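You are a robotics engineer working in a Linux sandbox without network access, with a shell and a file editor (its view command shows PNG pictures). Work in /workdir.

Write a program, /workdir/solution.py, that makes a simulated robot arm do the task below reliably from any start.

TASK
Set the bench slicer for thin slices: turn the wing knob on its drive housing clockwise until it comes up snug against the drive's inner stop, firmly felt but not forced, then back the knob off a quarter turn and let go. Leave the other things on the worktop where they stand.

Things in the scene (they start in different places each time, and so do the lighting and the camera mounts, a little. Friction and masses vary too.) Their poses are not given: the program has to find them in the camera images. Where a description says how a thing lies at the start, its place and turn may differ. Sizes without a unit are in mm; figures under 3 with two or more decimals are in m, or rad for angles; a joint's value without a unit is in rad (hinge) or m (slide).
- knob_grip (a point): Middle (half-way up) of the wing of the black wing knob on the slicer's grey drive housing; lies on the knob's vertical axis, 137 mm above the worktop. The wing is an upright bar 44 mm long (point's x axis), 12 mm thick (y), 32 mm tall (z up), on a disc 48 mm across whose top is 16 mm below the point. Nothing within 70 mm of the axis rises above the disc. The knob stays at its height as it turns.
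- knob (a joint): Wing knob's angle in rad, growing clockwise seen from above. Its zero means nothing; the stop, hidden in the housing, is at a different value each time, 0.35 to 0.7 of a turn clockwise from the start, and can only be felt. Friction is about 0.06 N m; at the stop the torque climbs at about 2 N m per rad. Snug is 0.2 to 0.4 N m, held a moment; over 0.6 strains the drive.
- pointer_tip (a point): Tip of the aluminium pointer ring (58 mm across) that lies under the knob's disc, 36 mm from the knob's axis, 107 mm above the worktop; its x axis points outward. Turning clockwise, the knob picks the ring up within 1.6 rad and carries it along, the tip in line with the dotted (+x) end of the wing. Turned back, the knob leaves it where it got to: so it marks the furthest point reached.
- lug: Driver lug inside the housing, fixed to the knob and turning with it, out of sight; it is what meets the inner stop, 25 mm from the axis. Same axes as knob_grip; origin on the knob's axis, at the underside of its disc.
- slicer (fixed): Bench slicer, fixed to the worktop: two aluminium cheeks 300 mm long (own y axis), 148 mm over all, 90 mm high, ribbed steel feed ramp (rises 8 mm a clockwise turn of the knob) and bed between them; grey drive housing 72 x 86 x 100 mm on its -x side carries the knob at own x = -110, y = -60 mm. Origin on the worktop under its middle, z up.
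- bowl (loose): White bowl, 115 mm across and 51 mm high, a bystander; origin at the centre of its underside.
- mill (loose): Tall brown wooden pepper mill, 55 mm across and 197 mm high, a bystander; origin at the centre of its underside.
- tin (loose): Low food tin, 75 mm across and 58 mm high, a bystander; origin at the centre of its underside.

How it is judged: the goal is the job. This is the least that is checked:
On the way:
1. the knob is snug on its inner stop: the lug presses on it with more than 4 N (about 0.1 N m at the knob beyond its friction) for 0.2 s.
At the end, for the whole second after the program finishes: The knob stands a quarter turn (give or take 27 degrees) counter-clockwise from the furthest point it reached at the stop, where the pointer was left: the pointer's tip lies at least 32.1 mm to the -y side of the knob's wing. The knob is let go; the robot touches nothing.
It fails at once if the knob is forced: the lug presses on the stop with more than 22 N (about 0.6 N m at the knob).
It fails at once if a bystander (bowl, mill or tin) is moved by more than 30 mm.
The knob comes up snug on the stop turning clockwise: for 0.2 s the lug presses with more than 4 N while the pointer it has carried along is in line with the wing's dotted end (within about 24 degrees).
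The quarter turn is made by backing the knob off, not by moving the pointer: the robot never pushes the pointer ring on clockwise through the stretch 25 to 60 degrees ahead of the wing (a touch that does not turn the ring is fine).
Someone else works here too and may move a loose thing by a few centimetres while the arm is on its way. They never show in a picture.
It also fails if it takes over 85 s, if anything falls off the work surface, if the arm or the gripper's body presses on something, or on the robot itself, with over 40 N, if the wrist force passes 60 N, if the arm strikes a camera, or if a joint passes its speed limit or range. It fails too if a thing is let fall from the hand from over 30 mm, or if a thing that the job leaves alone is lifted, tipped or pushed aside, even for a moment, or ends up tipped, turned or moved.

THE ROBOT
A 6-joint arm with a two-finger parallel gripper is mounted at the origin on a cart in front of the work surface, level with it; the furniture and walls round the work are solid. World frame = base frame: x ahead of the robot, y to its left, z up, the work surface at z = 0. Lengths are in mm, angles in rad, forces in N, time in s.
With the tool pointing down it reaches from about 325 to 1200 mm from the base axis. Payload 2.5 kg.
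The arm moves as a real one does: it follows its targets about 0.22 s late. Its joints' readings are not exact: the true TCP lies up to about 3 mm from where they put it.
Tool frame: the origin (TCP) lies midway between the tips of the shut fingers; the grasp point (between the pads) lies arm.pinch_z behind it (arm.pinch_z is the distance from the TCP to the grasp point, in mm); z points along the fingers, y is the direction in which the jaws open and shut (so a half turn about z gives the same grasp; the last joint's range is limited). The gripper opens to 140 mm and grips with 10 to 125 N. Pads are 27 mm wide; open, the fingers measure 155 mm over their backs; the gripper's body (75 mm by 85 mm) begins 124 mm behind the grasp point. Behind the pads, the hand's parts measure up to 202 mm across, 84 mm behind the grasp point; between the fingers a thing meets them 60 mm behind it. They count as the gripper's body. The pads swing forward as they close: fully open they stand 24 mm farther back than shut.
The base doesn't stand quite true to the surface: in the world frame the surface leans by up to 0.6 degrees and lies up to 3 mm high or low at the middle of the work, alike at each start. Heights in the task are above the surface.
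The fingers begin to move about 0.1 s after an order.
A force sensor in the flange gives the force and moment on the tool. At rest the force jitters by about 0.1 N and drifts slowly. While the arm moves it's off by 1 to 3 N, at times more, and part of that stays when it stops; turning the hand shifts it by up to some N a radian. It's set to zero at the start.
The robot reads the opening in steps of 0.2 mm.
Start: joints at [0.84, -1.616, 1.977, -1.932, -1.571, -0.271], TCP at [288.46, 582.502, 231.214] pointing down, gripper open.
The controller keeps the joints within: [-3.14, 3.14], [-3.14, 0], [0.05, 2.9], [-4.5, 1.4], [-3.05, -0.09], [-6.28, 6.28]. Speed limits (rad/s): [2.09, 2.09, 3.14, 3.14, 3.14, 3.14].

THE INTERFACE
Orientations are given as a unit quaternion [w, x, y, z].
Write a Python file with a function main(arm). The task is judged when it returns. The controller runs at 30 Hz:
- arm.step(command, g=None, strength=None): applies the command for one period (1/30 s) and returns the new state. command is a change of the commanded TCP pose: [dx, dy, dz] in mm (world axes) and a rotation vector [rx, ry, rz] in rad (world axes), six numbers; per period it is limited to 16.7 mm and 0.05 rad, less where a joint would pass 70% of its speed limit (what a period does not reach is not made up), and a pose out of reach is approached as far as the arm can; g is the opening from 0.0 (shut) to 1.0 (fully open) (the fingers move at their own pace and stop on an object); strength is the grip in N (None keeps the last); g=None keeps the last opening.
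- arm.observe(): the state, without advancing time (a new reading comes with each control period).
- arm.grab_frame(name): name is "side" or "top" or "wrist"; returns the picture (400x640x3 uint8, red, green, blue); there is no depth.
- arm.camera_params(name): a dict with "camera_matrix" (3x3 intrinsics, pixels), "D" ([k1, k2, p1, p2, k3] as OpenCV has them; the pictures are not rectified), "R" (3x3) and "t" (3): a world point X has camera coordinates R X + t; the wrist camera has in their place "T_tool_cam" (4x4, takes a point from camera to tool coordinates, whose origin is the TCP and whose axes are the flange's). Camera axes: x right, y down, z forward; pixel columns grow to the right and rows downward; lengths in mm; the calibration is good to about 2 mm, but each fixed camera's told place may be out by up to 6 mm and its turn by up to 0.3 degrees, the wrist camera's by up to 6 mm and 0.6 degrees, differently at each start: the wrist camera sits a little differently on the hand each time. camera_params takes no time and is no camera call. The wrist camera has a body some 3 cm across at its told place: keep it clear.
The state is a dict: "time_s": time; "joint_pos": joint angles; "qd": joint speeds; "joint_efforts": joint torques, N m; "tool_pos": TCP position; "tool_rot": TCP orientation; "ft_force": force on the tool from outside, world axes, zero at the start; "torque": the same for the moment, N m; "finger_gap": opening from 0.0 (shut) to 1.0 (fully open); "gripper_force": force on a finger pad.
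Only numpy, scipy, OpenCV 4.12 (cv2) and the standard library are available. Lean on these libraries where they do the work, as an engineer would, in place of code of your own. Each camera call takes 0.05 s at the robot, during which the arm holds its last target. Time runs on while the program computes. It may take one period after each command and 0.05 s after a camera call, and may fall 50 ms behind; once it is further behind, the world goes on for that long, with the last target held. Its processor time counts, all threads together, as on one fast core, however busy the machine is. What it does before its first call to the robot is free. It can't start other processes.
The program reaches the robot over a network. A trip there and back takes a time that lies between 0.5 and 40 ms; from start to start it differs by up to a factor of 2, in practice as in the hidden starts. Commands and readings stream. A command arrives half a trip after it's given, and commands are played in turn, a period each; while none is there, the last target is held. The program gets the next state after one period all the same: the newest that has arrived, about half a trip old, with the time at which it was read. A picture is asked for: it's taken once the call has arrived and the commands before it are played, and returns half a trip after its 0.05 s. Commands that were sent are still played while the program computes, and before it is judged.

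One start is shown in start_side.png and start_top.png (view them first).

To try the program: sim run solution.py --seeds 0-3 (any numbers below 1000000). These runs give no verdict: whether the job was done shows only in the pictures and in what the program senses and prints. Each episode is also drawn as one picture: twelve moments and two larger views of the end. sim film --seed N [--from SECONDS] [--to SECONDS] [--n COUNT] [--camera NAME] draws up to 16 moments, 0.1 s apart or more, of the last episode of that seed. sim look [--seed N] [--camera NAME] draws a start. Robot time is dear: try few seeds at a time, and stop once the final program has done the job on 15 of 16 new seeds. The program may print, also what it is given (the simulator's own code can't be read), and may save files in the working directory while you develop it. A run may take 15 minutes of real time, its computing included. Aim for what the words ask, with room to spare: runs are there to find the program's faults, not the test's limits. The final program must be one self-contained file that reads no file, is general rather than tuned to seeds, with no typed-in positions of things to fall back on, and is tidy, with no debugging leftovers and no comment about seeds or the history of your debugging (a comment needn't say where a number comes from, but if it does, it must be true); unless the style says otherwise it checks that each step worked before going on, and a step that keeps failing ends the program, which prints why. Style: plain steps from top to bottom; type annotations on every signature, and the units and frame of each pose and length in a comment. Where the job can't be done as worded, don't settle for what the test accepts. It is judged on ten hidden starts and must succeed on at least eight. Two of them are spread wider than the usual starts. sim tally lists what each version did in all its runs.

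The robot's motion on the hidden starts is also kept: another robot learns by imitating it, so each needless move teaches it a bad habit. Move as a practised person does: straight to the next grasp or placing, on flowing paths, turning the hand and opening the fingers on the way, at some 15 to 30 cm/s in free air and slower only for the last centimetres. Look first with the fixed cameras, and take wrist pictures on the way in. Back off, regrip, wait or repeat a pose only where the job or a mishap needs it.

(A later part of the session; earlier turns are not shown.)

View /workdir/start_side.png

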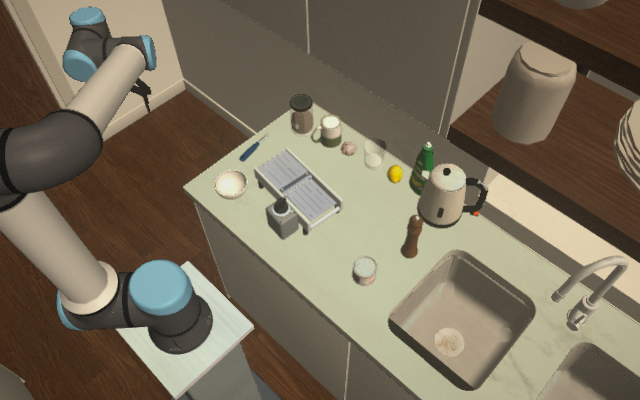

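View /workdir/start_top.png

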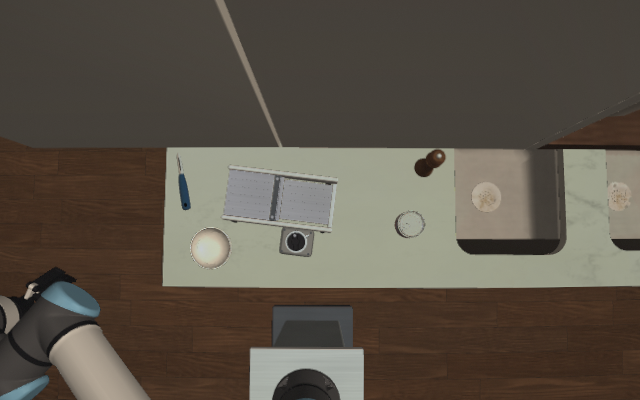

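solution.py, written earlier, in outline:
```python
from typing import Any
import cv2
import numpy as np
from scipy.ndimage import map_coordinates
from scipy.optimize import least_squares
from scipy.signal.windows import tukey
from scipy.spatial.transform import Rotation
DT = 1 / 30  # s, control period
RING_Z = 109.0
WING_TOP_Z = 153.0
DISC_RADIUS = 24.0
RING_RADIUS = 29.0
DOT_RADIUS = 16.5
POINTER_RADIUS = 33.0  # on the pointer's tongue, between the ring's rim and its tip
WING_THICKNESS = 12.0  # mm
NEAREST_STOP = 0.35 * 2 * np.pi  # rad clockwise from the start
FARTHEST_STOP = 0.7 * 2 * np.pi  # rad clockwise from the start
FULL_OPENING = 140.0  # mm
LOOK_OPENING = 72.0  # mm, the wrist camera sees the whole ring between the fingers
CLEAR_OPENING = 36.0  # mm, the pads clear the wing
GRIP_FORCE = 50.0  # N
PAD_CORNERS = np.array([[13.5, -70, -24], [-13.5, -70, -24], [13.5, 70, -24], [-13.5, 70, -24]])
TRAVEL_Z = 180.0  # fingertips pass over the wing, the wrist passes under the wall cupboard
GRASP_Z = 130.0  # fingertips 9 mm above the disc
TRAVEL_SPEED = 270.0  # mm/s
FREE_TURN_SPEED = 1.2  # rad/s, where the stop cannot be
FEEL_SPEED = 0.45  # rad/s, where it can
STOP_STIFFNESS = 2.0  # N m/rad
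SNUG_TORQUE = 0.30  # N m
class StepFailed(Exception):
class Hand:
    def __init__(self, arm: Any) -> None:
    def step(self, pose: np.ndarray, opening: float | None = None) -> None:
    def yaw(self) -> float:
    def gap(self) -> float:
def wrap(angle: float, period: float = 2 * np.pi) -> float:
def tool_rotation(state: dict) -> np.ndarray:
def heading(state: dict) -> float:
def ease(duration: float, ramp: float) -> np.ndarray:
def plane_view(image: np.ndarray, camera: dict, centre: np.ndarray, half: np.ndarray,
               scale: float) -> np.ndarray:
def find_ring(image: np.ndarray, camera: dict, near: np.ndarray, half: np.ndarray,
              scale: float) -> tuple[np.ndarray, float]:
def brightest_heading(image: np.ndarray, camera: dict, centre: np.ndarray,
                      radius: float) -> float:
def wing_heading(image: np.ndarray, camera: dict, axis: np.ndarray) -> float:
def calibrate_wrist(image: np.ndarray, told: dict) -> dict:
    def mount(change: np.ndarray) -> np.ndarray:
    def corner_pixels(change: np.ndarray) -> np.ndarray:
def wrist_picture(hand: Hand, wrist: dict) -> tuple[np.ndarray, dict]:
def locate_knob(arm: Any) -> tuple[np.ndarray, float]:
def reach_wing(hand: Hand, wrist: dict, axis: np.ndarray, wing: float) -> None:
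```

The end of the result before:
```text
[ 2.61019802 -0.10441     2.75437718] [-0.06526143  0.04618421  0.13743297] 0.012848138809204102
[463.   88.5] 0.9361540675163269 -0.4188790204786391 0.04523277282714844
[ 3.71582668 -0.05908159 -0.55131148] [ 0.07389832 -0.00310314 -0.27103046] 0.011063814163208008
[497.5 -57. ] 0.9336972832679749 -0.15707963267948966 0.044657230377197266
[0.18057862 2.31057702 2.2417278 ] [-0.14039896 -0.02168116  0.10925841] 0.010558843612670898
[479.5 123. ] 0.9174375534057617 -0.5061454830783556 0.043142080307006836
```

```bash
cd /workdir; cat solution.py wrap.txt > dev.py; sim run dev.py --seeds 0-1; cat > pl.py <<'E'
import pickle,sys,numpy as np,cv2
from solution import heading
log,pics=pickle.load(open(f'd/r{sys.argv[1]}.pkl','rb'))
y=np.unwrap([heading(l[3]) for l in log]);cy=1.111+np.cumsum([l[0][5] for l in log]);cp=pics[0][3]['tool_pos']+np.cumsum([l[0][:3] for l in log],0)
np.set_printoptions(precision=2,suppress=True,linewidth=200)
a=int(sys.argv[3]) if len(sys.argv)>3 else 0
for i,l in list(enumerate(log))[a::int(sys.argv[2])]:
    s=l[3];print(i,'%.2f'%s['time_s'],s['tool_pos'].round(1),(cp[i]-s['tool_pos']).round(1),'y %.3f c %.3f'%(y[i],cy[i]),'F',s['ft_force'].round(1),'T',s['torque'][:2],'%.3f'%s['torque'][2],'g %.1f %.0f'%(s['finger_gap']*140,s['gripper_force']))
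for p in pics: print(p[0],p[3]['time_s'],p[4]['time_s'],p[3]['tool_pos'],p[4]['tool_pos'])
E
```

```text
seed 0: ran (15.79 s)
  peaks (forces smoothed over 0.04 s; joint_speed as a share of its limit): {'wrist_N': 25.6, 'joint_speed': 0.38}
  printed:
    [463.   88.5] -0.4188790204786391 [ 2.61019743 -0.10441891  2.75437654]
    wrist [-7.5 -1.5] 0.8194831013679504 -0.4188790204786391 -0.4363323129985824
    log 191249
seed 1: ran (19.32 s, 0.05 s of it while the program computed)
  peaks (forces smoothed over 0.04 s; joint_speed as a share of its limit): {'wrist_N': 41.55, 'joint_speed': 0.39}
  printed:
    [569.5 -13.5] 0.33161255787892263 [1.48792451 4.61715551 2.11610991]
    wrist [-0.5 -9. ] 0.7744613289833069 0.33161255787892263 -2.303834612632515
    log 188199
seed 0 drawn, picture: /workdir/pics/film_10_0.png
seed 1 drawn, picture: /workdir/pics/film_10_1.png
2 run
```

```bash
cd /workdir; python3 pl.py 191249 4 70; cat > v6.py <<'E'
import pickle,sys,numpy as np,cv2
r=[]
for h in sys.argv[1:]:
    log,pics=pickle.load(open(f'd/r{h}.pkl','rb'))
    r.append(np.hstack([cv2.resize(p[1][120:320,170:450,::-1],None,fx=3,fy=3,interpolation=cv2.INTER_CUBIC) for p in (pics[2],pics[-1])]))
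cv2.imwrite('d/a.png',np.vstack(r))
E
python3 v6.py 191249 188199
```

View /workdir/d/a.png

View /workdir/pics/film_10_1.png

```text
70 2.51 [446.6 138.4 180.1] [ 13.4 -41.2  -0.2] y -0.389 c -0.419 F [ 3.9 -7.6 -0.9] T [-0.32 -0.19] -0.084 g 71.9 0
74 2.64 [454.4 115.2 180. ] [  8.1 -25.3  -2. ] y -0.409 c -0.419 F [ 5.2 -7.1 -0.4] T [-0.33 -0.2 ] -0.090 g 71.9 0
78 2.77 [459.4 100.2 179.1] [  3.6 -11.7  -6.5] y -0.416 c -0.419 F [ 5.  -6.7 -0.9] T [-0.32 -0.16] -0.069 g 71.9 0
82 2.99 [462.4  90.6 174.4] [ -0.3  -2.3 -10.2] y -0.419 c -0.421 F [ 4.6 -6.7 -0. ] T [-0.26 -0.15] -0.076 g 71.9 0
86 3.12 [462.5  89.1 169.6] [ -3.7  -1.4 -14.6] y -0.420 c -0.429 F [ 5.2 -6.7 -0.4] T [-0.27 -0.18] -0.067 g 41.3 0
90 3.26 [460.9  88.3 162.1] [ -4.9  -1.2 -16.4] y -0.424 c -0.435 F [ 5.2 -6.3  0.5] T [-0.22 -0.17] -0.068 g 36.0 0
94 3.39 [458.3  87.6 153.4] [ -2.8  -0.6 -16.1] y -0.430 c -0.436 F [ 4.2 -6.9  0.5] T [-0.23 -0.12] -0.076 g 36.0 0
98 3.52 [456.6  87.2 144.7] [ -1.1  -0.2 -12.7] y -0.434 c -0.436 F [ 5.  -6.4 -0.6] T [-0.22 -0.13] -0.075 g 36.0 0
102 3.66 [455.9  87.1 137.5] [-0.4 -0.1 -7.4] y -0.435 c -0.436 F [ 4.6 -7.3 -0.7] T [-0.27 -0.15] -0.090 g 36.0 0
106 3.79 [455.6  87.  133. ] [-0.1 -0.  -3. ] y -0.436 c -0.436 F [ 4.7 -7.2 -0.1] T [-0.26 -0.13] -0.078 g 36.0 0
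110 3.92 [455.5  87.  131. ] [ 0. -0. -1.] y -0.436 c -0.436 F [ 4.3 -6.8 -0.2] T [-0.24 -0.14] -0.081 g 21.9 0
114 4.06 [455.8  87.1 130.8] [-0.3 -0.1 -0.8] y -0.436 c -0.436 F [-4.1 -2.5 17.5] T [1.17 2.96] -0.105 g 9.6 53
118 4.19 [455.8  87.1 130.8] [-0.3 -0.1 -0.8] y -0.436 c -0.436 F [-6.8 -2.5 20.7] T [1.26 3.84] -0.124 g 9.6 54
122 4.33 [455.9  87.1 130.8] [-0.4 -0.1 -0.8] y -0.436 c -0.436 F [-7.3 -2.3 21.5] T [1.27 4.1 ] -0.119 g 9.6 54
126 4.46 [455.9  87.1 130.8] [-0.4 -0.1 -0.8] y -0.436 c -0.436 F [-7.5 -2.3 22.3] T [1.28 4.18] -0.113 g 9.6 54
130 4.59 [455.9  87.1 130.8] [-0.4 -0.1 -0.8] y -0.436 c -0.436 F [-7.2 -2.1 22.2] T [1.3 4.2] -0.103 g 9.6 54
134 4.72 [455.9  87.1 130.8] [-0.4 -0.1 -0.8] y -0.436 c -0.436 F [-7.2 -2.2 22.2] T [1.28 4.22] -0.113 g 9.6 54
138 4.86 [455.9  87.1 130.8] [-0.4 -0.1 -0.8] y -0.440 c -0.543 F [-7.5 -2.7 22. ] T [1.27 4.21] 0.019 g 9.6 54
142 4.99 [455.9  87.1 130.8] [-0.4 -0.1 -0.8] y -0.486 c -0.650 F [-6.8 -3.  22.2] T [1.34 4.15] 0.022 g 9.6 54
146 5.12 [455.9  87.2 130.8] [-0.4 -0.2 -0.8] y -0.569 c -0.756 F [-8.1 -3.1 21.3] T [1.49 4.  ] 0.012 g 9.6 54
150 5.26 [455.9  87.2 130.8] [-0.4 -0.2 -0.8] y -0.668 c -0.863 F [-6.5 -3.8 21.8] T [1.6  3.83] 0.005 g 9.6 54
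154 5.39 [455.9  87.2 130.8] [-0.4 -0.2 -0.8] y -0.772 c -0.970 F [-6.5 -2.8 20.7] T [1.74 3.61] -0.001 g 9.6 54
158 5.53 [455.9  87.2 130.8] [-0.4 -0.2 -0.8] y -0.878 c -1.076 F [-6.1 -4.2 20.8] T [1.81 3.38] -0.004 g 9.6 54
162 5.66 [456.   87.3 130.8] [-0.5 -0.3 -0.8] y -0.984 c -1.183 F [-5.2 -3.7 19.9] T [1.93 3.15] -0.018 g 9.6 54
166 5.79 [456.   87.3 130.8] [-0.5 -0.3 -0.8] y -1.090 c -1.290 F [-5.2 -4.5 19.4] T [2.   2.88] -0.009 g 9.6 54
170 5.92 [456.   87.3 130.8] [-0.5 -0.3 -0.8] y -1.197 c -1.396 F [-4.7 -4.4 19. ] T [2.03 2.63] -0.018 g 9.6 53
174 6.06 [456.1  87.3 130.8] [-0.6 -0.3 -0.8] y -1.304 c -1.503 F [-4.7 -4.1 17.5] T [2.08 2.37] -0.019 g 9.6 53
178 6.19 [456.1  87.3 130.8] [-0.6 -0.3 -0.8] y -1.410 c -1.610 F [-4.8 -5.5 16.9] T [2.05 2.08] -0.034 g 9.6 53
182 6.33 [456.1  87.3 130.8] [-0.6 -0.3 -0.8] y -1.517 c -1.716 F [-5.2 -5.2 17. ] T [2.08 1.82] -0.023 g 9.6 53
186 6.46 [456.2  87.3 130.8] [-0.7 -0.3 -0.8] y -1.624 c -1.823 F [-4.8 -5.2 15.2] T [2.05 1.55] -0.009 g 9.6 53
190 6.59 [456.2  87.3 130.8] [-0.7 -0.3 -0.8] y -1.730 c -1.930 F [-4.7 -5.3 14.3] T [2.   1.28] -0.028 g 9.6 53
194 6.72 [456.2  87.3 130.8] [-0.7 -0.3 -0.8] y -1.837 c -2.036 F [-3.7 -5.6 14.1] T [1.93 1.04] -0.006 g 9.6 53
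198 6.86 [456.3  87.3 130.8] [-0.8 -0.3 -0.8] y -1.944 c -2.143 F [-4.5 -5.6 13.6] T [1.87 0.79] -0.008 g 9.6 53
202 6.99 [456.3  87.3 130.8] [-0.8 -0.3 -0.8] y -2.050 c -2.250 F [-4.1 -5.9 12.4] T [1.77 0.6 ] -0.015 g 9.6 53
206 7.12 [456.3  87.2 130.8] [-0.8 -0.2 -0.8] y -2.157 c -2.356 F [-4.9 -5.7 12.9] T [1.66 0.39] -0.019 g 9.6 53
210 7.26 [456.3  87.2 130.9] [-0.8 -0.2 -0.9] y -2.262 c -2.403 F [-4.6 -5.8 10.9] T [1.56 0.2 ] -0.002 g 9.6 53
214 7.39 [456.3  87.2 130.8] [-0.8 -0.2 -0.8] y -2.342 c -2.450 F [-4.6 -6.  11.6] T [1.47 0.07] -0.007 g 9.6 53
218 7.53 [456.4  87.2 130.9] [-0.9 -0.2 -0.9] y -2.402 c -2.496 F [-4.1 -5.6 10.7] T [ 1.41 -0.04] -0.005 g 9.6 53
222 7.66 [456.4  87.2 130.8] [-0.9 -0.2 -0.8] y -2.454 c -2.543 F [-4.4 -5.8 10.3] T [ 1.33 -0.08] -0.001 g 9.6 53
226 7.79 [456.4  87.2 130.9] [-0.9 -0.2 -0.9] y -2.502 c -2.590 F [-4.4 -5.4  9.9] T [ 1.27 -0.14] 0.016 g 9.6 53
230 7.92 [456.4  87.1 130.9] [-0.9 -0.1 -0.9] y -2.549 c -2.636 F [-4.6 -5.6 10.1] T [ 1.2  -0.18] -0.001 g 9.6 53
234 8.06 [456.4  87.1 130.9] [-0.9 -0.1 -0.9] y -2.596 c -2.683 F [-4.3 -5.7  9.5] T [ 1.14 -0.24] 0.015 g 9.6 53
238 8.19 [456.4  87.1 130.9] [-0.9 -0.1 -0.9] y -2.642 c -2.730 F [-4.8 -5.9 10.1] T [ 1.06 -0.28] 0.004 g 9.6 53
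242 8.32 [456.4  87.1 130.9] [-0.9 -0.1 -0.9] y -2.689 c -2.776 F [-5.2 -7.3 10.3] T [ 0.98 -0.31] 0.013 g 9.6 53
246 8.46 [456.4  87.1 130.9] [-0.9 -0.1 -0.9] y -2.736 c -2.823 F [-5.  -5.9  9.6] T [ 0.93 -0.35] 0.001 g 9.6 52
250 8.59 [456.4  87.1 130.9] [-0.9 -0.1 -0.9] y -2.782 c -2.870 F [-5.2 -6.   8.7] T [ 0.86 -0.39] 0.003 g 9.6 52
254 8.72 [456.4  87.1 130.9] [-0.9 -0.1 -0.9] y -2.829 c -2.916 F [-4.7 -5.9  9.4] T [ 0.8  -0.43] 0.021 g 9.6 52
258 8.86 [456.4  87.  130.9] [-0.9 -0.  -0.9] y -2.876 c -2.963 F [-5.4 -5.9  8.7] T [ 0.73 -0.43] 0.014 g 9.6 52
262 8.99 [456.4  87.  130.9] [-0.9 -0.  -0.9] y -2.922 c -3.010 F [-5.7 -6.4  9.6] T [ 0.65 -0.45] 0.021 g 9.6 52
266 9.12 [456.4  87.  130.9] [-0.9 -0.  -0.9] y -2.969 c -3.056 F [-5.6 -5.7  9.4] T [ 0.59 -0.46] 0.017 g 9.6 52
270 9.26 [456.4  87.  130.9] [-0.9 -0.  -0.9] y -3.016 c -3.103 F [-5.8 -5.9  9.4] T [ 0.51 -0.47] 0.030 g 9.6 52
274 9.39 [456.4  87.  130.9] [-0.9  0.  -0.9] y -3.063 c -3.150 F [-6.1 -5.3  8.6] T [ 0.47 -0.48] 0.035 g 9.6 52
278 9.53 [456.4  87.  130.9] [-0.9  0.  -0.9] y -3.109 c -3.196 F [-5.3 -5.7  8.2] T [ 0.39 -0.49] 0.032 g 9.6 52
282 9.66 [456.4  87.  130.9] [-0.9  0.  -0.9] y -3.156 c -3.243 F [-5.8 -6.6  8.9] T [ 0.3  -0.46] 0.025 g 9.6 52
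286 9.79 [456.4  86.9 130.9] [-0.9  0.1 -0.9] y -3.203 c -3.290 F [-6.3 -5.4  8.6] T [ 0.24 -0.44] 0.029 g 9.6 52
290 9.93 [456.4  86.9 130.9] [-0.9  0.1 -0.9] y -3.249 c -3.336 F [-5.7 -5.5  9. ] T [ 0.16 -0.43] 0.051 g 9.6 52
294 10.06 [456.4  86.9 130.9] [-0.9  0.1 -0.9] y -3.296 c -3.383 F [-5.6 -4.3  8.8] T [ 0.13 -0.42] 0.038 g 9.6 52
298 10.19 [456.4  86.9 130.9] [-0.9  0.1 -0.9] y -3.343 c -3.430 F [-5.9 -4.6  8.9] T [ 0.03 -0.41] 0.061 g 9.6 52
302 10.32 [456.4  86.9 130.9] [-0.9  0.1 -0.9] y -3.389 c -3.465 F [-6.  -4.6  9.2] T [ 0.07 -0.38] 0.118 g 9.6 52
306 10.46 [456.4  86.9 130.9] [-0.9  0.1 -0.9] y -3.431 c -3.465 F [-5.9 -4.   8.4] T [ 0.09 -0.4 ] 0.176 g 9.6 52
310 10.59 [456.4  86.9 130.9] [-0.9  0.1 -0.9] y -3.453 c -3.465 F [-5.7 -3.8  9. ] T [ 0.06 -0.39] 0.201 g 9.6 52
314 10.72 [456.4  86.9 130.9] [-0.9  0.1 -0.9] y -3.461 c -3.465 F [-6.1 -4.4  8.8] T [ 0.04 -0.4 ] 0.216 g 9.6 52
318 10.86 [456.4  86.9 130.9] [-0.9  0.1 -0.9] y -3.463 c -3.465 F [-5.9 -4.   9.2] T [ 0.06 -0.4 ] 0.226 g 9.6 52
322 10.99 [456.4  86.9 130.9] [-0.9  0.1 -0.9] y -3.464 c -3.464 F [-6.2 -3.6  8.8] T [ 0.05 -0.42] 0.221 g 9.6 52
326 11.12 [456.4  86.9 130.9] [-0.9  0.1 -0.9] y -3.464 c -3.432 F [-5.9 -4.1  8.8] T [ 0.05 -0.41] 0.179 g 9.6 52
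330 11.26 [456.4  86.9 130.9] [-0.9  0.1 -0.9] y -3.450 c -3.327 F [-6.7 -4.8  8.8] T [ 0.06 -0.4 ] 0.054 g 9.6 52
334 11.39 [456.4  86.9 130.9] [-0.9  0.1 -0.9] y -3.392 c -3.173 F [-6.2 -4.8  8.8] T [ 0.08 -0.38] -0.040 g 9.6 52
338 11.53 [456.4  86.9 130.9] [-0.9  0.1 -0.9] y -3.283 c -3.015 F [-6.3 -5.1  8.4] T [ 0.22 -0.44] -0.123 g 9.6 52
342 11.66 [456.4  87.  130.9] [-0.9  0.  -0.9] y -3.143 c -2.857 F [-5.6 -5.9  9.3] T [ 0.41 -0.48] -0.119 g 9.6 52
346 11.79 [456.4  87.  130.9] [-0.9 -0.  -0.9] y -2.991 c -2.699 F [-5.3 -5.7  8.3] T [ 0.64 -0.46] -0.128 g 9.6 52
350 11.93 [456.4  87.1 130.9] [-0.9 -0.1 -0.9] y -2.835 c -2.541 F [-4.8 -6.2  9.6] T [ 0.89 -0.4 ] -0.126 g 9.6 52
354 12.06 [456.4  87.1 130.9] [-0.9 -0.1 -0.9] y -2.677 c -2.383 F [-4.8 -4.9  9.1] T [ 1.13 -0.28] -0.133 g 9.6 52
358 12.19 [456.4  87.1 130.9] [-0.9 -0.1 -0.9] y -2.520 c -2.225 F [-4.7 -6.2 10.1] T [ 1.35 -0.1 ] -0.149 g 9.6 53
362 12.32 [456.4  87.2 130.9] [-0.9 -0.2 -0.9] y -2.362 c -2.068 F [-5.2 -4.9 11.2] T [1.56 0.16] -0.150 g 9.6 53
366 12.46 [456.3  87.2 130.8] [-0.8 -0.2 -0.8] y -2.204 c -1.945 F [-5.4 -5.3 12.2] T [1.72 0.43] -0.161 g 9.6 53
370 12.59 [456.3  87.3 130.8] [-0.8 -0.3 -0.8] y -2.062 c -1.897 F [-5.  -4.8 12.7] T [1.85 0.7 ] -0.165 g 9.6 53
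374 12.72 [456.3  87.3 130.8] [-0.8 -0.3 -0.8] y -1.965 c -1.894 F [-4.7 -5.3 13.6] T [1.91 0.88] -0.157 g 9.6 53
378 12.86 [456.2  87.3 130.8] [-0.7 -0.3 -0.8] y -1.919 c -1.894 F [-4.5 -5.7 13.5] T [1.93 0.95] -0.166 g 9.6 53
382 12.99 [456.2  87.3 130.8] [-0.7 -0.3 -0.8] y -1.902 c -1.894 F [-4.3 -6.1 14.2] T [1.93 0.97] -0.151 g 9.6 53
386 13.12 [456.2  87.3 130.8] [-0.7 -0.3 -0.8] y -1.896 c -1.894 F [-4.2 -5.8 14.1] T [1.95 0.99] -0.135 g 9.6 53
390 13.26 [455.5  87.  130.1] [-0.  -0.  -0.1] y -1.895 c -1.894 F [ -1.4 -12.3  -0.1] T [-0.43  0.07] -0.102 g 40.2 0
394 13.39 [455.5  87.  130. ] [ 0.  -0.   0.3] y -1.894 c -1.894 F [ -1.4 -12.3   0.2] T [-0.42  0.06] -0.115 g 71.2 0
398 13.53 [455.5  87.  130.1] [ 0.  -0.   4.7] y -1.894 c -1.894 F [ -1.8 -12.3   0.1] T [-0.42  0.07] -0.101 g 71.9 0
402 13.66 [455.4  87.  132.1] [ 0.1 -0.  14.4] y -1.894 c -1.894 F [ -1.5 -12.7  -1. ] T [-0.42  0.07] -0.119 g 71.9 0
406 13.79 [455.4  87.  138.8] [ 0.1 -0.  22.8] y -1.894 c -1.894 F [ -2.2 -12.4  -0.6] T [-0.41  0.07] -0.110 g 71.9 0
410 13.93 [455.6  87.  150.2] [-0.1  0.  22.9] y -1.894 c -1.894 F [ -2.2 -12.9  -0.5] T [-0.42  0.09] -0.111 g 71.9 0
414 14.06 [455.7  87.  162.7] [-0.2  0.  15. ] y -1.894 c -1.894 F [ -2.1 -10.9  -0. ] T [-0.4   0.08] -0.093 g 71.9 0
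418 14.19 [455.8  87.  171.6] [-0.3  0.   6.4] y -1.894 c -1.894 F [ -1.7 -12.4   0. ] T [-0.41  0.06] -0.101 g 71.9 0
422 14.32 [455.7  87.  175.8] [-0.2  0.   2.2] y -1.894 c -1.894 F [ -1.6 -11.8  -0.7] T [-0.42  0.08] -0.101 g 71.9 0
top 0.0 0.0667 [288.46 582.5  231.21] [288.46 582.51 231.22]
wrist 0.0667 0.1417 [288.46 582.51 231.22] [288.46 582.51 231.22]
wrist 2.775 2.8583 [459.37 100.17 179.14] [461.12  94.8  177.61]
wrist 14.3917 14.475 [455.61  86.99 176.75] [455.56  87.   177.39]
```

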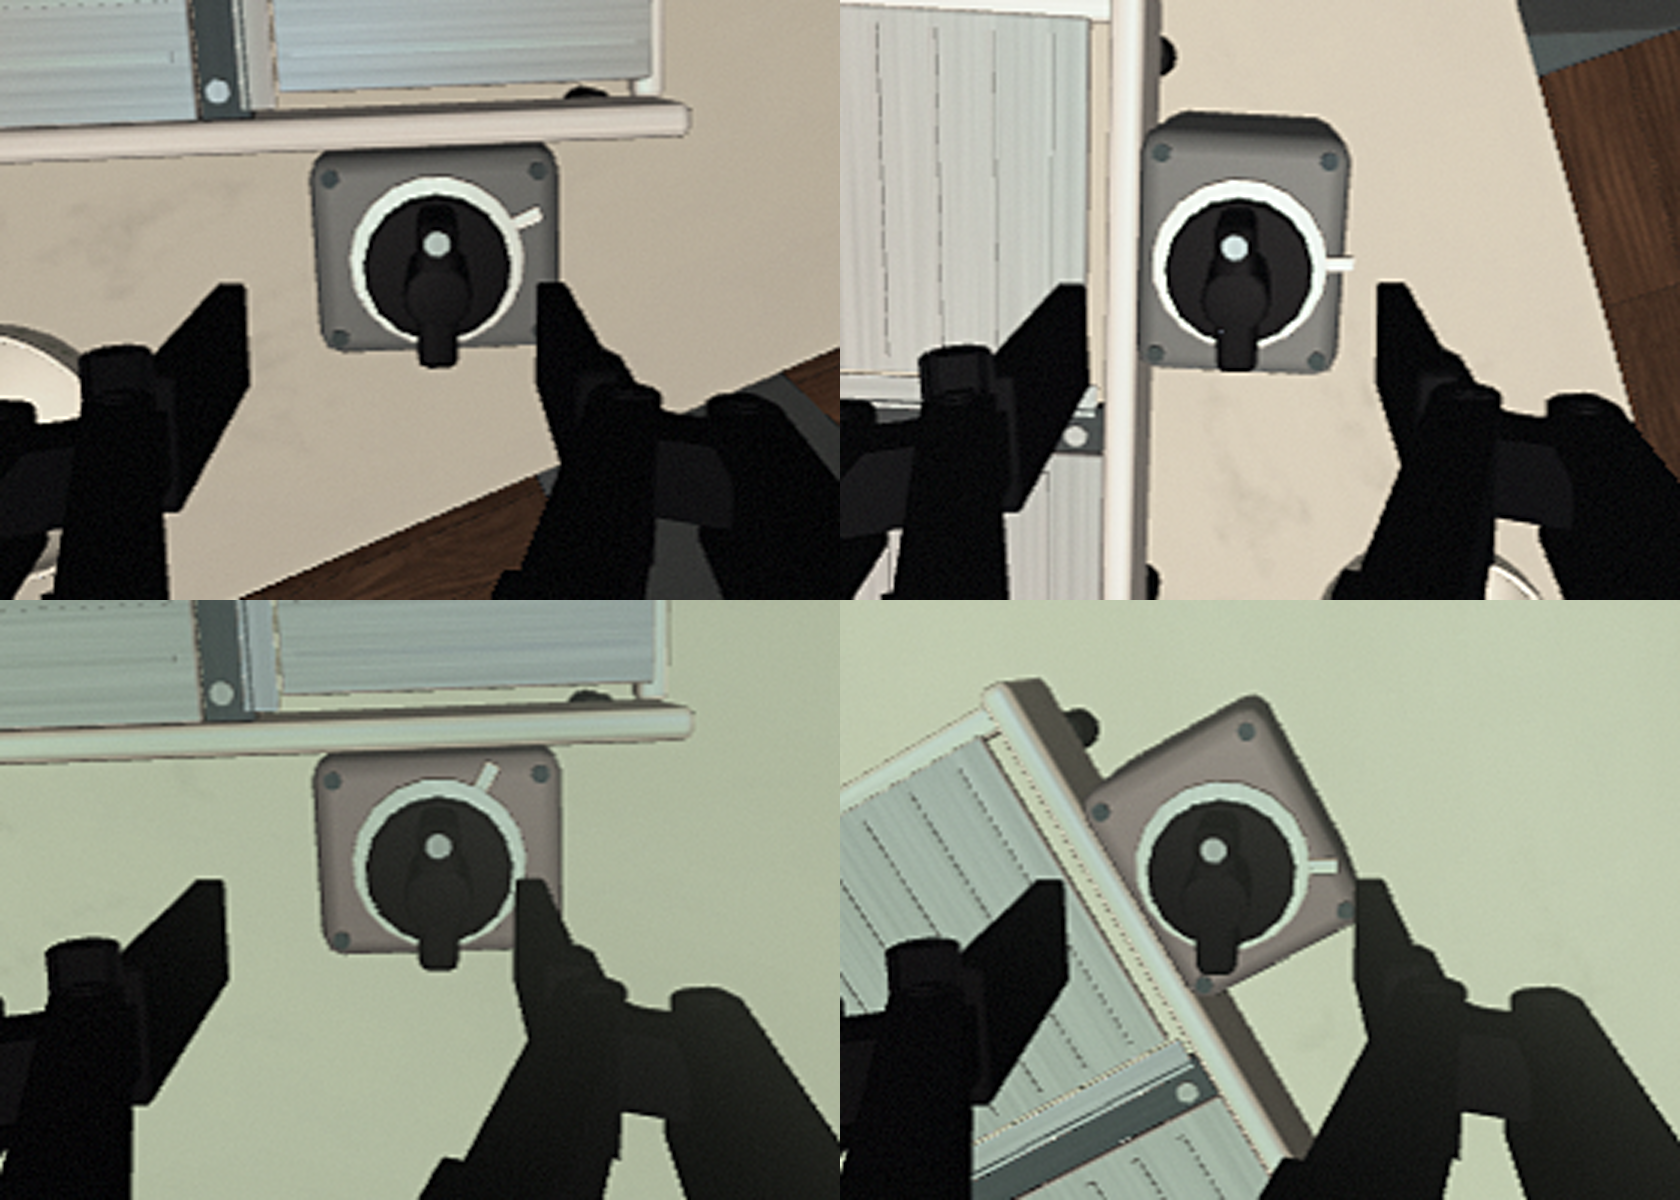

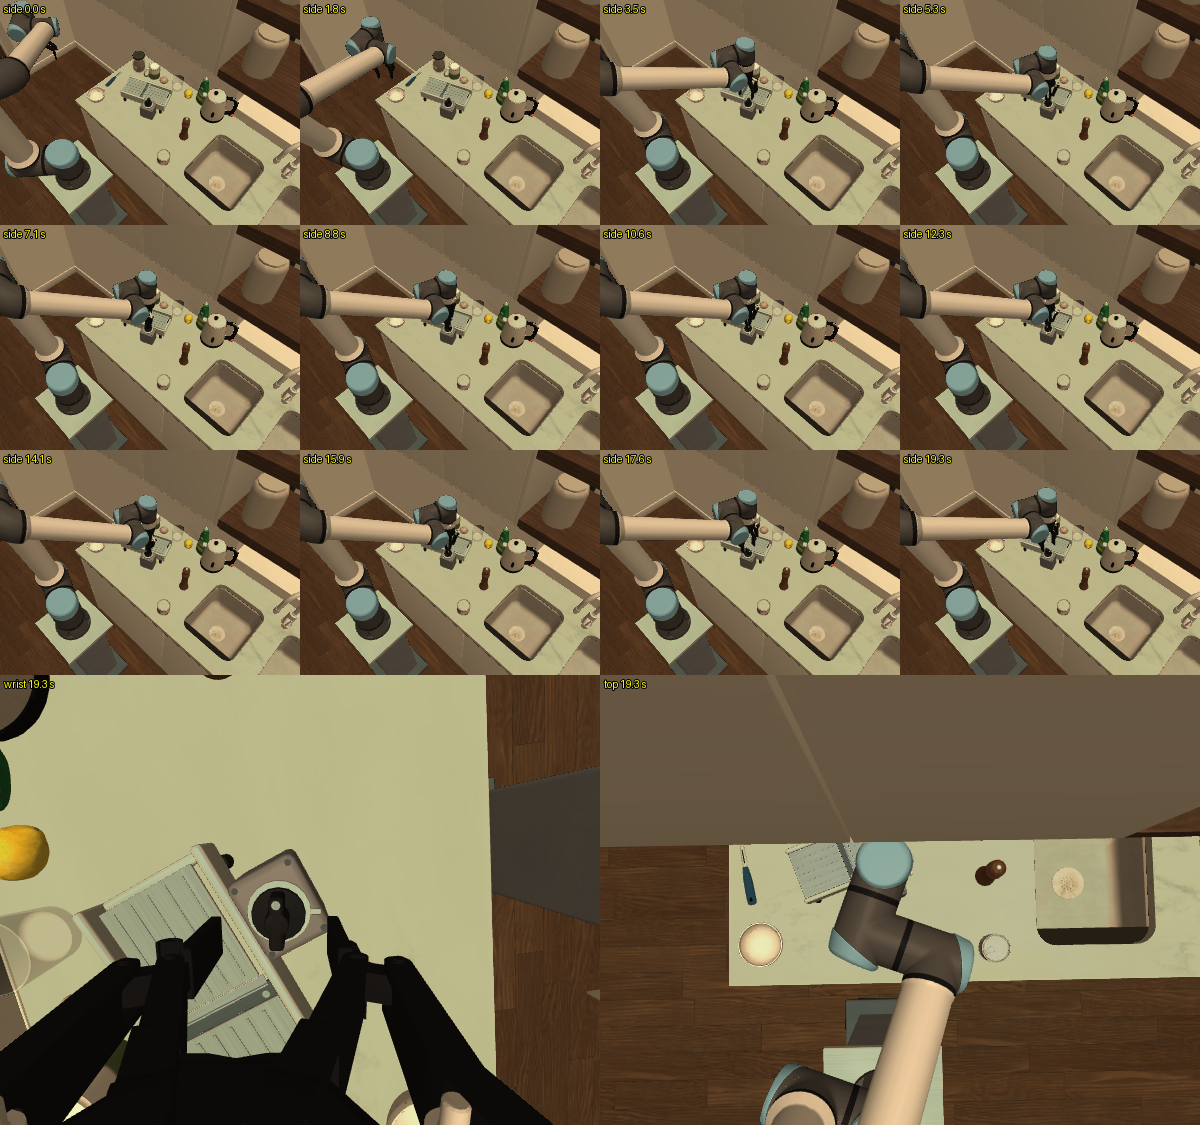

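```bash
cd /workdir; python3 pl.py 188199 12 100; cat > v7.py <<'E'
from solution import *
import solution as S, pickle,sys
def cam(w,st):
    t=np.eye(4);t[:3,:3]=tool_rotation(st);t[:3,3]=st['tool_pos'];c=np.linalg.inv(t@w['T_tool_cam']);return {**w,'R':c[:3,:3],'t':c[:3,3]}
r=[]
for h in sys.argv[1:]:
    log,pics=pickle.load(open(f'd/r{h}.pkl','rb'))
    w=calibrate_wrist(pics[1][1],pics[1][2]);k=log[-1][3]['tool_pos'][:2].round()
    for p,j in ((pics[2],3),(pics[2],4),(pics[-1],4)):
        c=cam(w,p[j]);o=[]
        for z in (105,109,113,117):
            S.RING_Z=z;a,s=find_ring(p[1],c,k,np.full(2,20.),.25);o.append((a.tolist(),round(s,3)))
        print(h,o)
        if j==4:
            S.RING_Z=109;a,s=find_ring(p[1],c,k,np.full(2,20.),.25)
            for z in (109,153):
                v=plane_view(p[1],c,np.r_[a,z],np.full(2,50.),.25)[:400,:400].copy()
                for R in (16.5,24,29):cv2.circle(v,(200,200),int(R*4),128,1)
                r.append(v)
cv2.imwrite('d/a.png',np.vstack([np.hstack(r[i:i+4]) for i in range(0,len(r),4)]))
E
python3 v7.py 191249 188199
```

View /workdir/d/a.png

```text
100 3.67 [569.2 -12.8 171.4] [  0.1  -4.6 -14.1] y 0.343 c 0.553 F [-3.2 -0.4 -0.1] T [-0.01  0.02] -0.005 g 51.8 0
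112 4.08 [569.2 -20.8 147.4] [ -0.2  -1.7 -14.4] y 0.702 c 0.838 F [-1.4  0.4 -0.4] T [-0.03  0.03] 0.032 g 36.0 0
124 4.47 [568.9 -22.4 131.4] [ 0.1 -0.1 -1.4] y 0.791 c 0.838 F [-1.2 -0.8 -0. ] T [-0.01  0.02] 0.000 g 31.9 0
136 4.88 [569.1 -22.4 130.6] [-0.1 -0.1 -0.6] y 0.795 c 0.838 F [-10.4   3.8  16.8] T [1.39 3.42] -0.013 g 9.6 54
148 5.28 [569.1 -22.4 130.6] [-0.1 -0.1 -0.6] y 0.795 c 0.838 F [-10.5   3.8  17.8] T [1.41 3.56] -0.022 g 9.6 54
160 5.67 [569.1 -22.3 130.6] [-0.1 -0.2 -0.6] y 0.690 c 0.544 F [-13.    5.8  19.7] T [2.02 4.31] 0.116 g 9.6 54
172 6.08 [568.9 -22.  130.5] [ 0.1 -0.5 -0.5] y 0.387 c 0.224 F [-18.2   9.6  25.6] T [3.84 5.76] 0.128 g 9.6 55
184 6.47 [568.8 -21.6 130.5] [ 0.2 -0.9 -0.5] y 0.068 c -0.096 F [-20.4  15.8  27.3] T [5.91 6.41] 0.142 g 9.6 55
196 6.88 [568.8 -21.1 130.5] [ 0.2 -1.4 -0.5] y -0.252 c -0.416 F [-21.4  22.5  28.9] T [7.97 6.03] 0.139 g 9.6 55
208 7.28 [569.  -20.7 130.5] [-0.  -1.8 -0.5] y -0.572 c -0.736 F [-18.7  27.6  26.9] T [9.75 4.69] 0.118 g 9.6 55
220 7.67 [569.3 -20.4 130.6] [-0.3 -2.1 -0.6] y -0.892 c -1.056 F [-13.2  32.8  23.1] T [11.12  2.51] 0.080 g 9.6 55
232 8.07 [569.6 -20.2 130.6] [-0.6 -2.3 -0.6] y -1.165 c -1.226 F [-7.9 37.4 18.8] T [11.8   0.26] 0.041 g 9.6 54
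244 8.47 [569.8 -20.1 130.6] [-0.8 -2.4 -0.6] y -1.317 c -1.366 F [-3.4 37.9 14.9] T [12.   -1.14] 0.012 g 9.6 54
256 8.88 [570.  -20.1 130.6] [-1.  -2.4 -0.6] y -1.457 c -1.506 F [ 0.  38.4 12.5] T [12.04 -2.45] 0.009 g 9.6 53
268 9.28 [570.2 -20.1 130.6] [-1.2 -2.4 -0.6] y -1.597 c -1.646 F [ 4.  39.6  8.1] T [11.97 -3.81] -0.024 g 9.6 53
280 9.68 [570.4 -20.2 130.7] [-1.4 -2.3 -0.7] y -1.737 c -1.786 F [ 9.1 39.2  5.1] T [11.76 -5.16] -0.038 g 9.6 53
292 10.07 [570.5 -20.2 130.7] [-1.5 -2.3 -0.7] y -1.877 c -1.926 F [13.  38.2  2.1] T [11.41 -6.46] -0.045 g 9.6 52
304 10.47 [570.7 -20.3 130.7] [-1.7 -2.2 -0.7] y -2.017 c -2.066 F [16.9 37.9 -1.5] T [10.96 -7.69] -0.062 g 9.6 52
316 10.88 [570.9 -20.4 130.7] [-1.9 -2.1 -0.7] y -2.157 c -2.206 F [20.3 36.7 -4.7] T [10.37 -8.85] -0.079 g 9.6 52
328 11.28 [571.  -20.5 130.7] [-2.  -2.  -0.7] y -2.297 c -2.346 F [22.8 34.7 -7.7] T [ 9.63 -9.73] -0.080 g 9.6 51
340 11.68 [571.1 -20.7 130.8] [-2.1 -1.8 -0.8] y -2.437 c -2.486 F [ 26.1  32.1 -10.8] T [  8.87 -10.62] -0.116 g 9.6 51
352 12.07 [571.1 -20.9 130.8] [-2.1 -1.6 -0.8] y -2.578 c -2.626 F [ 28.7  30.6 -12.7] T [  8.04 -11.19] -0.117 g 9.6 51
364 12.47 [571.2 -21.  130.8] [-2.2 -1.5 -0.8] y -2.718 c -2.766 F [ 30.2  28.5 -13.9] T [  7.22 -11.7 ] -0.120 g 9.6 51
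376 12.88 [571.2 -21.2 130.8] [-2.2 -1.3 -0.8] y -2.858 c -2.906 F [ 32.   26.1 -15.9] T [  6.31 -11.93] -0.129 g 9.6 50
388 13.28 [571.3 -21.4 130.8] [-2.3 -1.1 -0.8] y -2.998 c -3.046 F [ 33.2  24.1 -16.8] T [  5.52 -12.14] -0.079 g 9.6 50
400 13.68 [571.3 -21.5 130.8] [-2.3 -1.  -0.8] y -3.138 c -3.186 F [ 33.7  22.  -17.3] T [  4.92 -12.16] 0.147 g 9.6 50
412 14.07 [571.2 -21.6 130.8] [-2.2 -0.9 -0.8] y -3.258 c -3.232 F [ 33.8  21.4 -17.2] T [  4.37 -12.02] 0.331 g 9.6 50
424 14.47 [571.2 -21.6 130.8] [-2.2 -0.9 -0.8] y -3.274 c -3.232 F [ 33.6  21.  -17.7] T [  4.31 -12.  ] 0.357 g 9.6 50
436 14.88 [571.3 -21.6 130.8] [-2.3 -0.9 -0.8] y -3.226 c -2.980 F [ 33.7  21.5 -17.2] T [  4.62 -12.  ] 0.112 g 9.6 51
448 15.28 [571.2 -21.3 130.8] [-2.2 -1.2 -0.8] y -2.849 c -2.506 F [ 30.   27.3 -15.2] T [  6.52 -11.56] -0.288 g 9.6 51
460 15.68 [571.  -20.7 130.7] [-2.  -1.8 -0.7] y -2.378 c -2.032 F [22.7 34.  -7.5] T [ 9.14 -9.56] -0.245 g 9.6 52
472 16.07 [570.6 -20.4 130.7] [-1.6 -2.1 -0.7] y -1.912 c -1.670 F [11.7 36.6  1.5] T [10.9  -6.14] -0.197 g 9.6 53
484 16.48 [570.3 -20.3 130.7] [-1.3 -2.2 -0.7] y -1.715 c -1.661 F [ 6.9 37.5  5.8] T [11.23 -4.66] -0.182 g 9.6 53
496 16.88 [569.  -22.5 130. ] [ 0.  -0.   0.1] y -1.705 c -1.661 F [-5.8  5.6  0.1] T [0.01 0.04] -0.138 g 63.2 0
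508 17.27 [568.9 -22.5 136.1] [ 0.1 -0.  21.7] y -1.704 c -1.661 F [-5.9  5.5 -0.3] T [0.02 0.06] -0.123 g 71.9 0
520 17.68 [569.2 -22.6 169.4] [-0.2  0.1  8.6] y -1.704 c -1.661 F [-6.   5.8 -0. ] T [0.04 0.04] -0.133 g 71.9 0
top 0.0 0.075 [288.46 582.5  231.21] [288.46 582.5  231.21]
wrist 0.075 0.2167 [288.46 582.5  231.21] [288.46 582.5  231.21]
wrist 3.35 3.4417 [564.3   -1.56 179.29] [566.92  -7.43 177.64]
wrist 17.9083 18.0 [569.11 -22.53 176.67] [569.06 -22.52 177.4 ]
191249 [([453.75, 90.25], 0.796), ([454.25, 90.0], 0.813), ([454.75, 89.75], 0.818), ([455.5, 89.5], 0.803)]
191249 [([455.5, 85.0], 0.804), ([456.25, 84.5], 0.817), ([456.75, 84.25], 0.815), ([457.5, 84.0], 0.792)]
191249 [([457.5, 88.75], 0.799), ([457.0, 88.0], 0.819), ([456.75, 87.5], 0.824), ([456.25, 86.75], 0.808)]
188199 [([566.5, -19.25], 0.749), ([567.0, -19.0], 0.767), ([567.75, -18.75], 0.774), ([568.5, -18.5], 0.767)]
188199 [([569.25, -25.0], 0.758), ([569.75, -24.75], 0.771), ([570.5, -24.5], 0.773), ([571.25, -24.25], 0.758)]
188199 [([571.25, -18.25], 0.772), ([570.75, -18.75], 0.795), ([570.5, -19.5], 0.808), ([570.25, -20.25], 0.802)]
[ WARN:0@0.984] global loadsave.cpp:1063 imwrite_ Unsupported depth image for selected encoder is fallbacked to CV_8U.
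```

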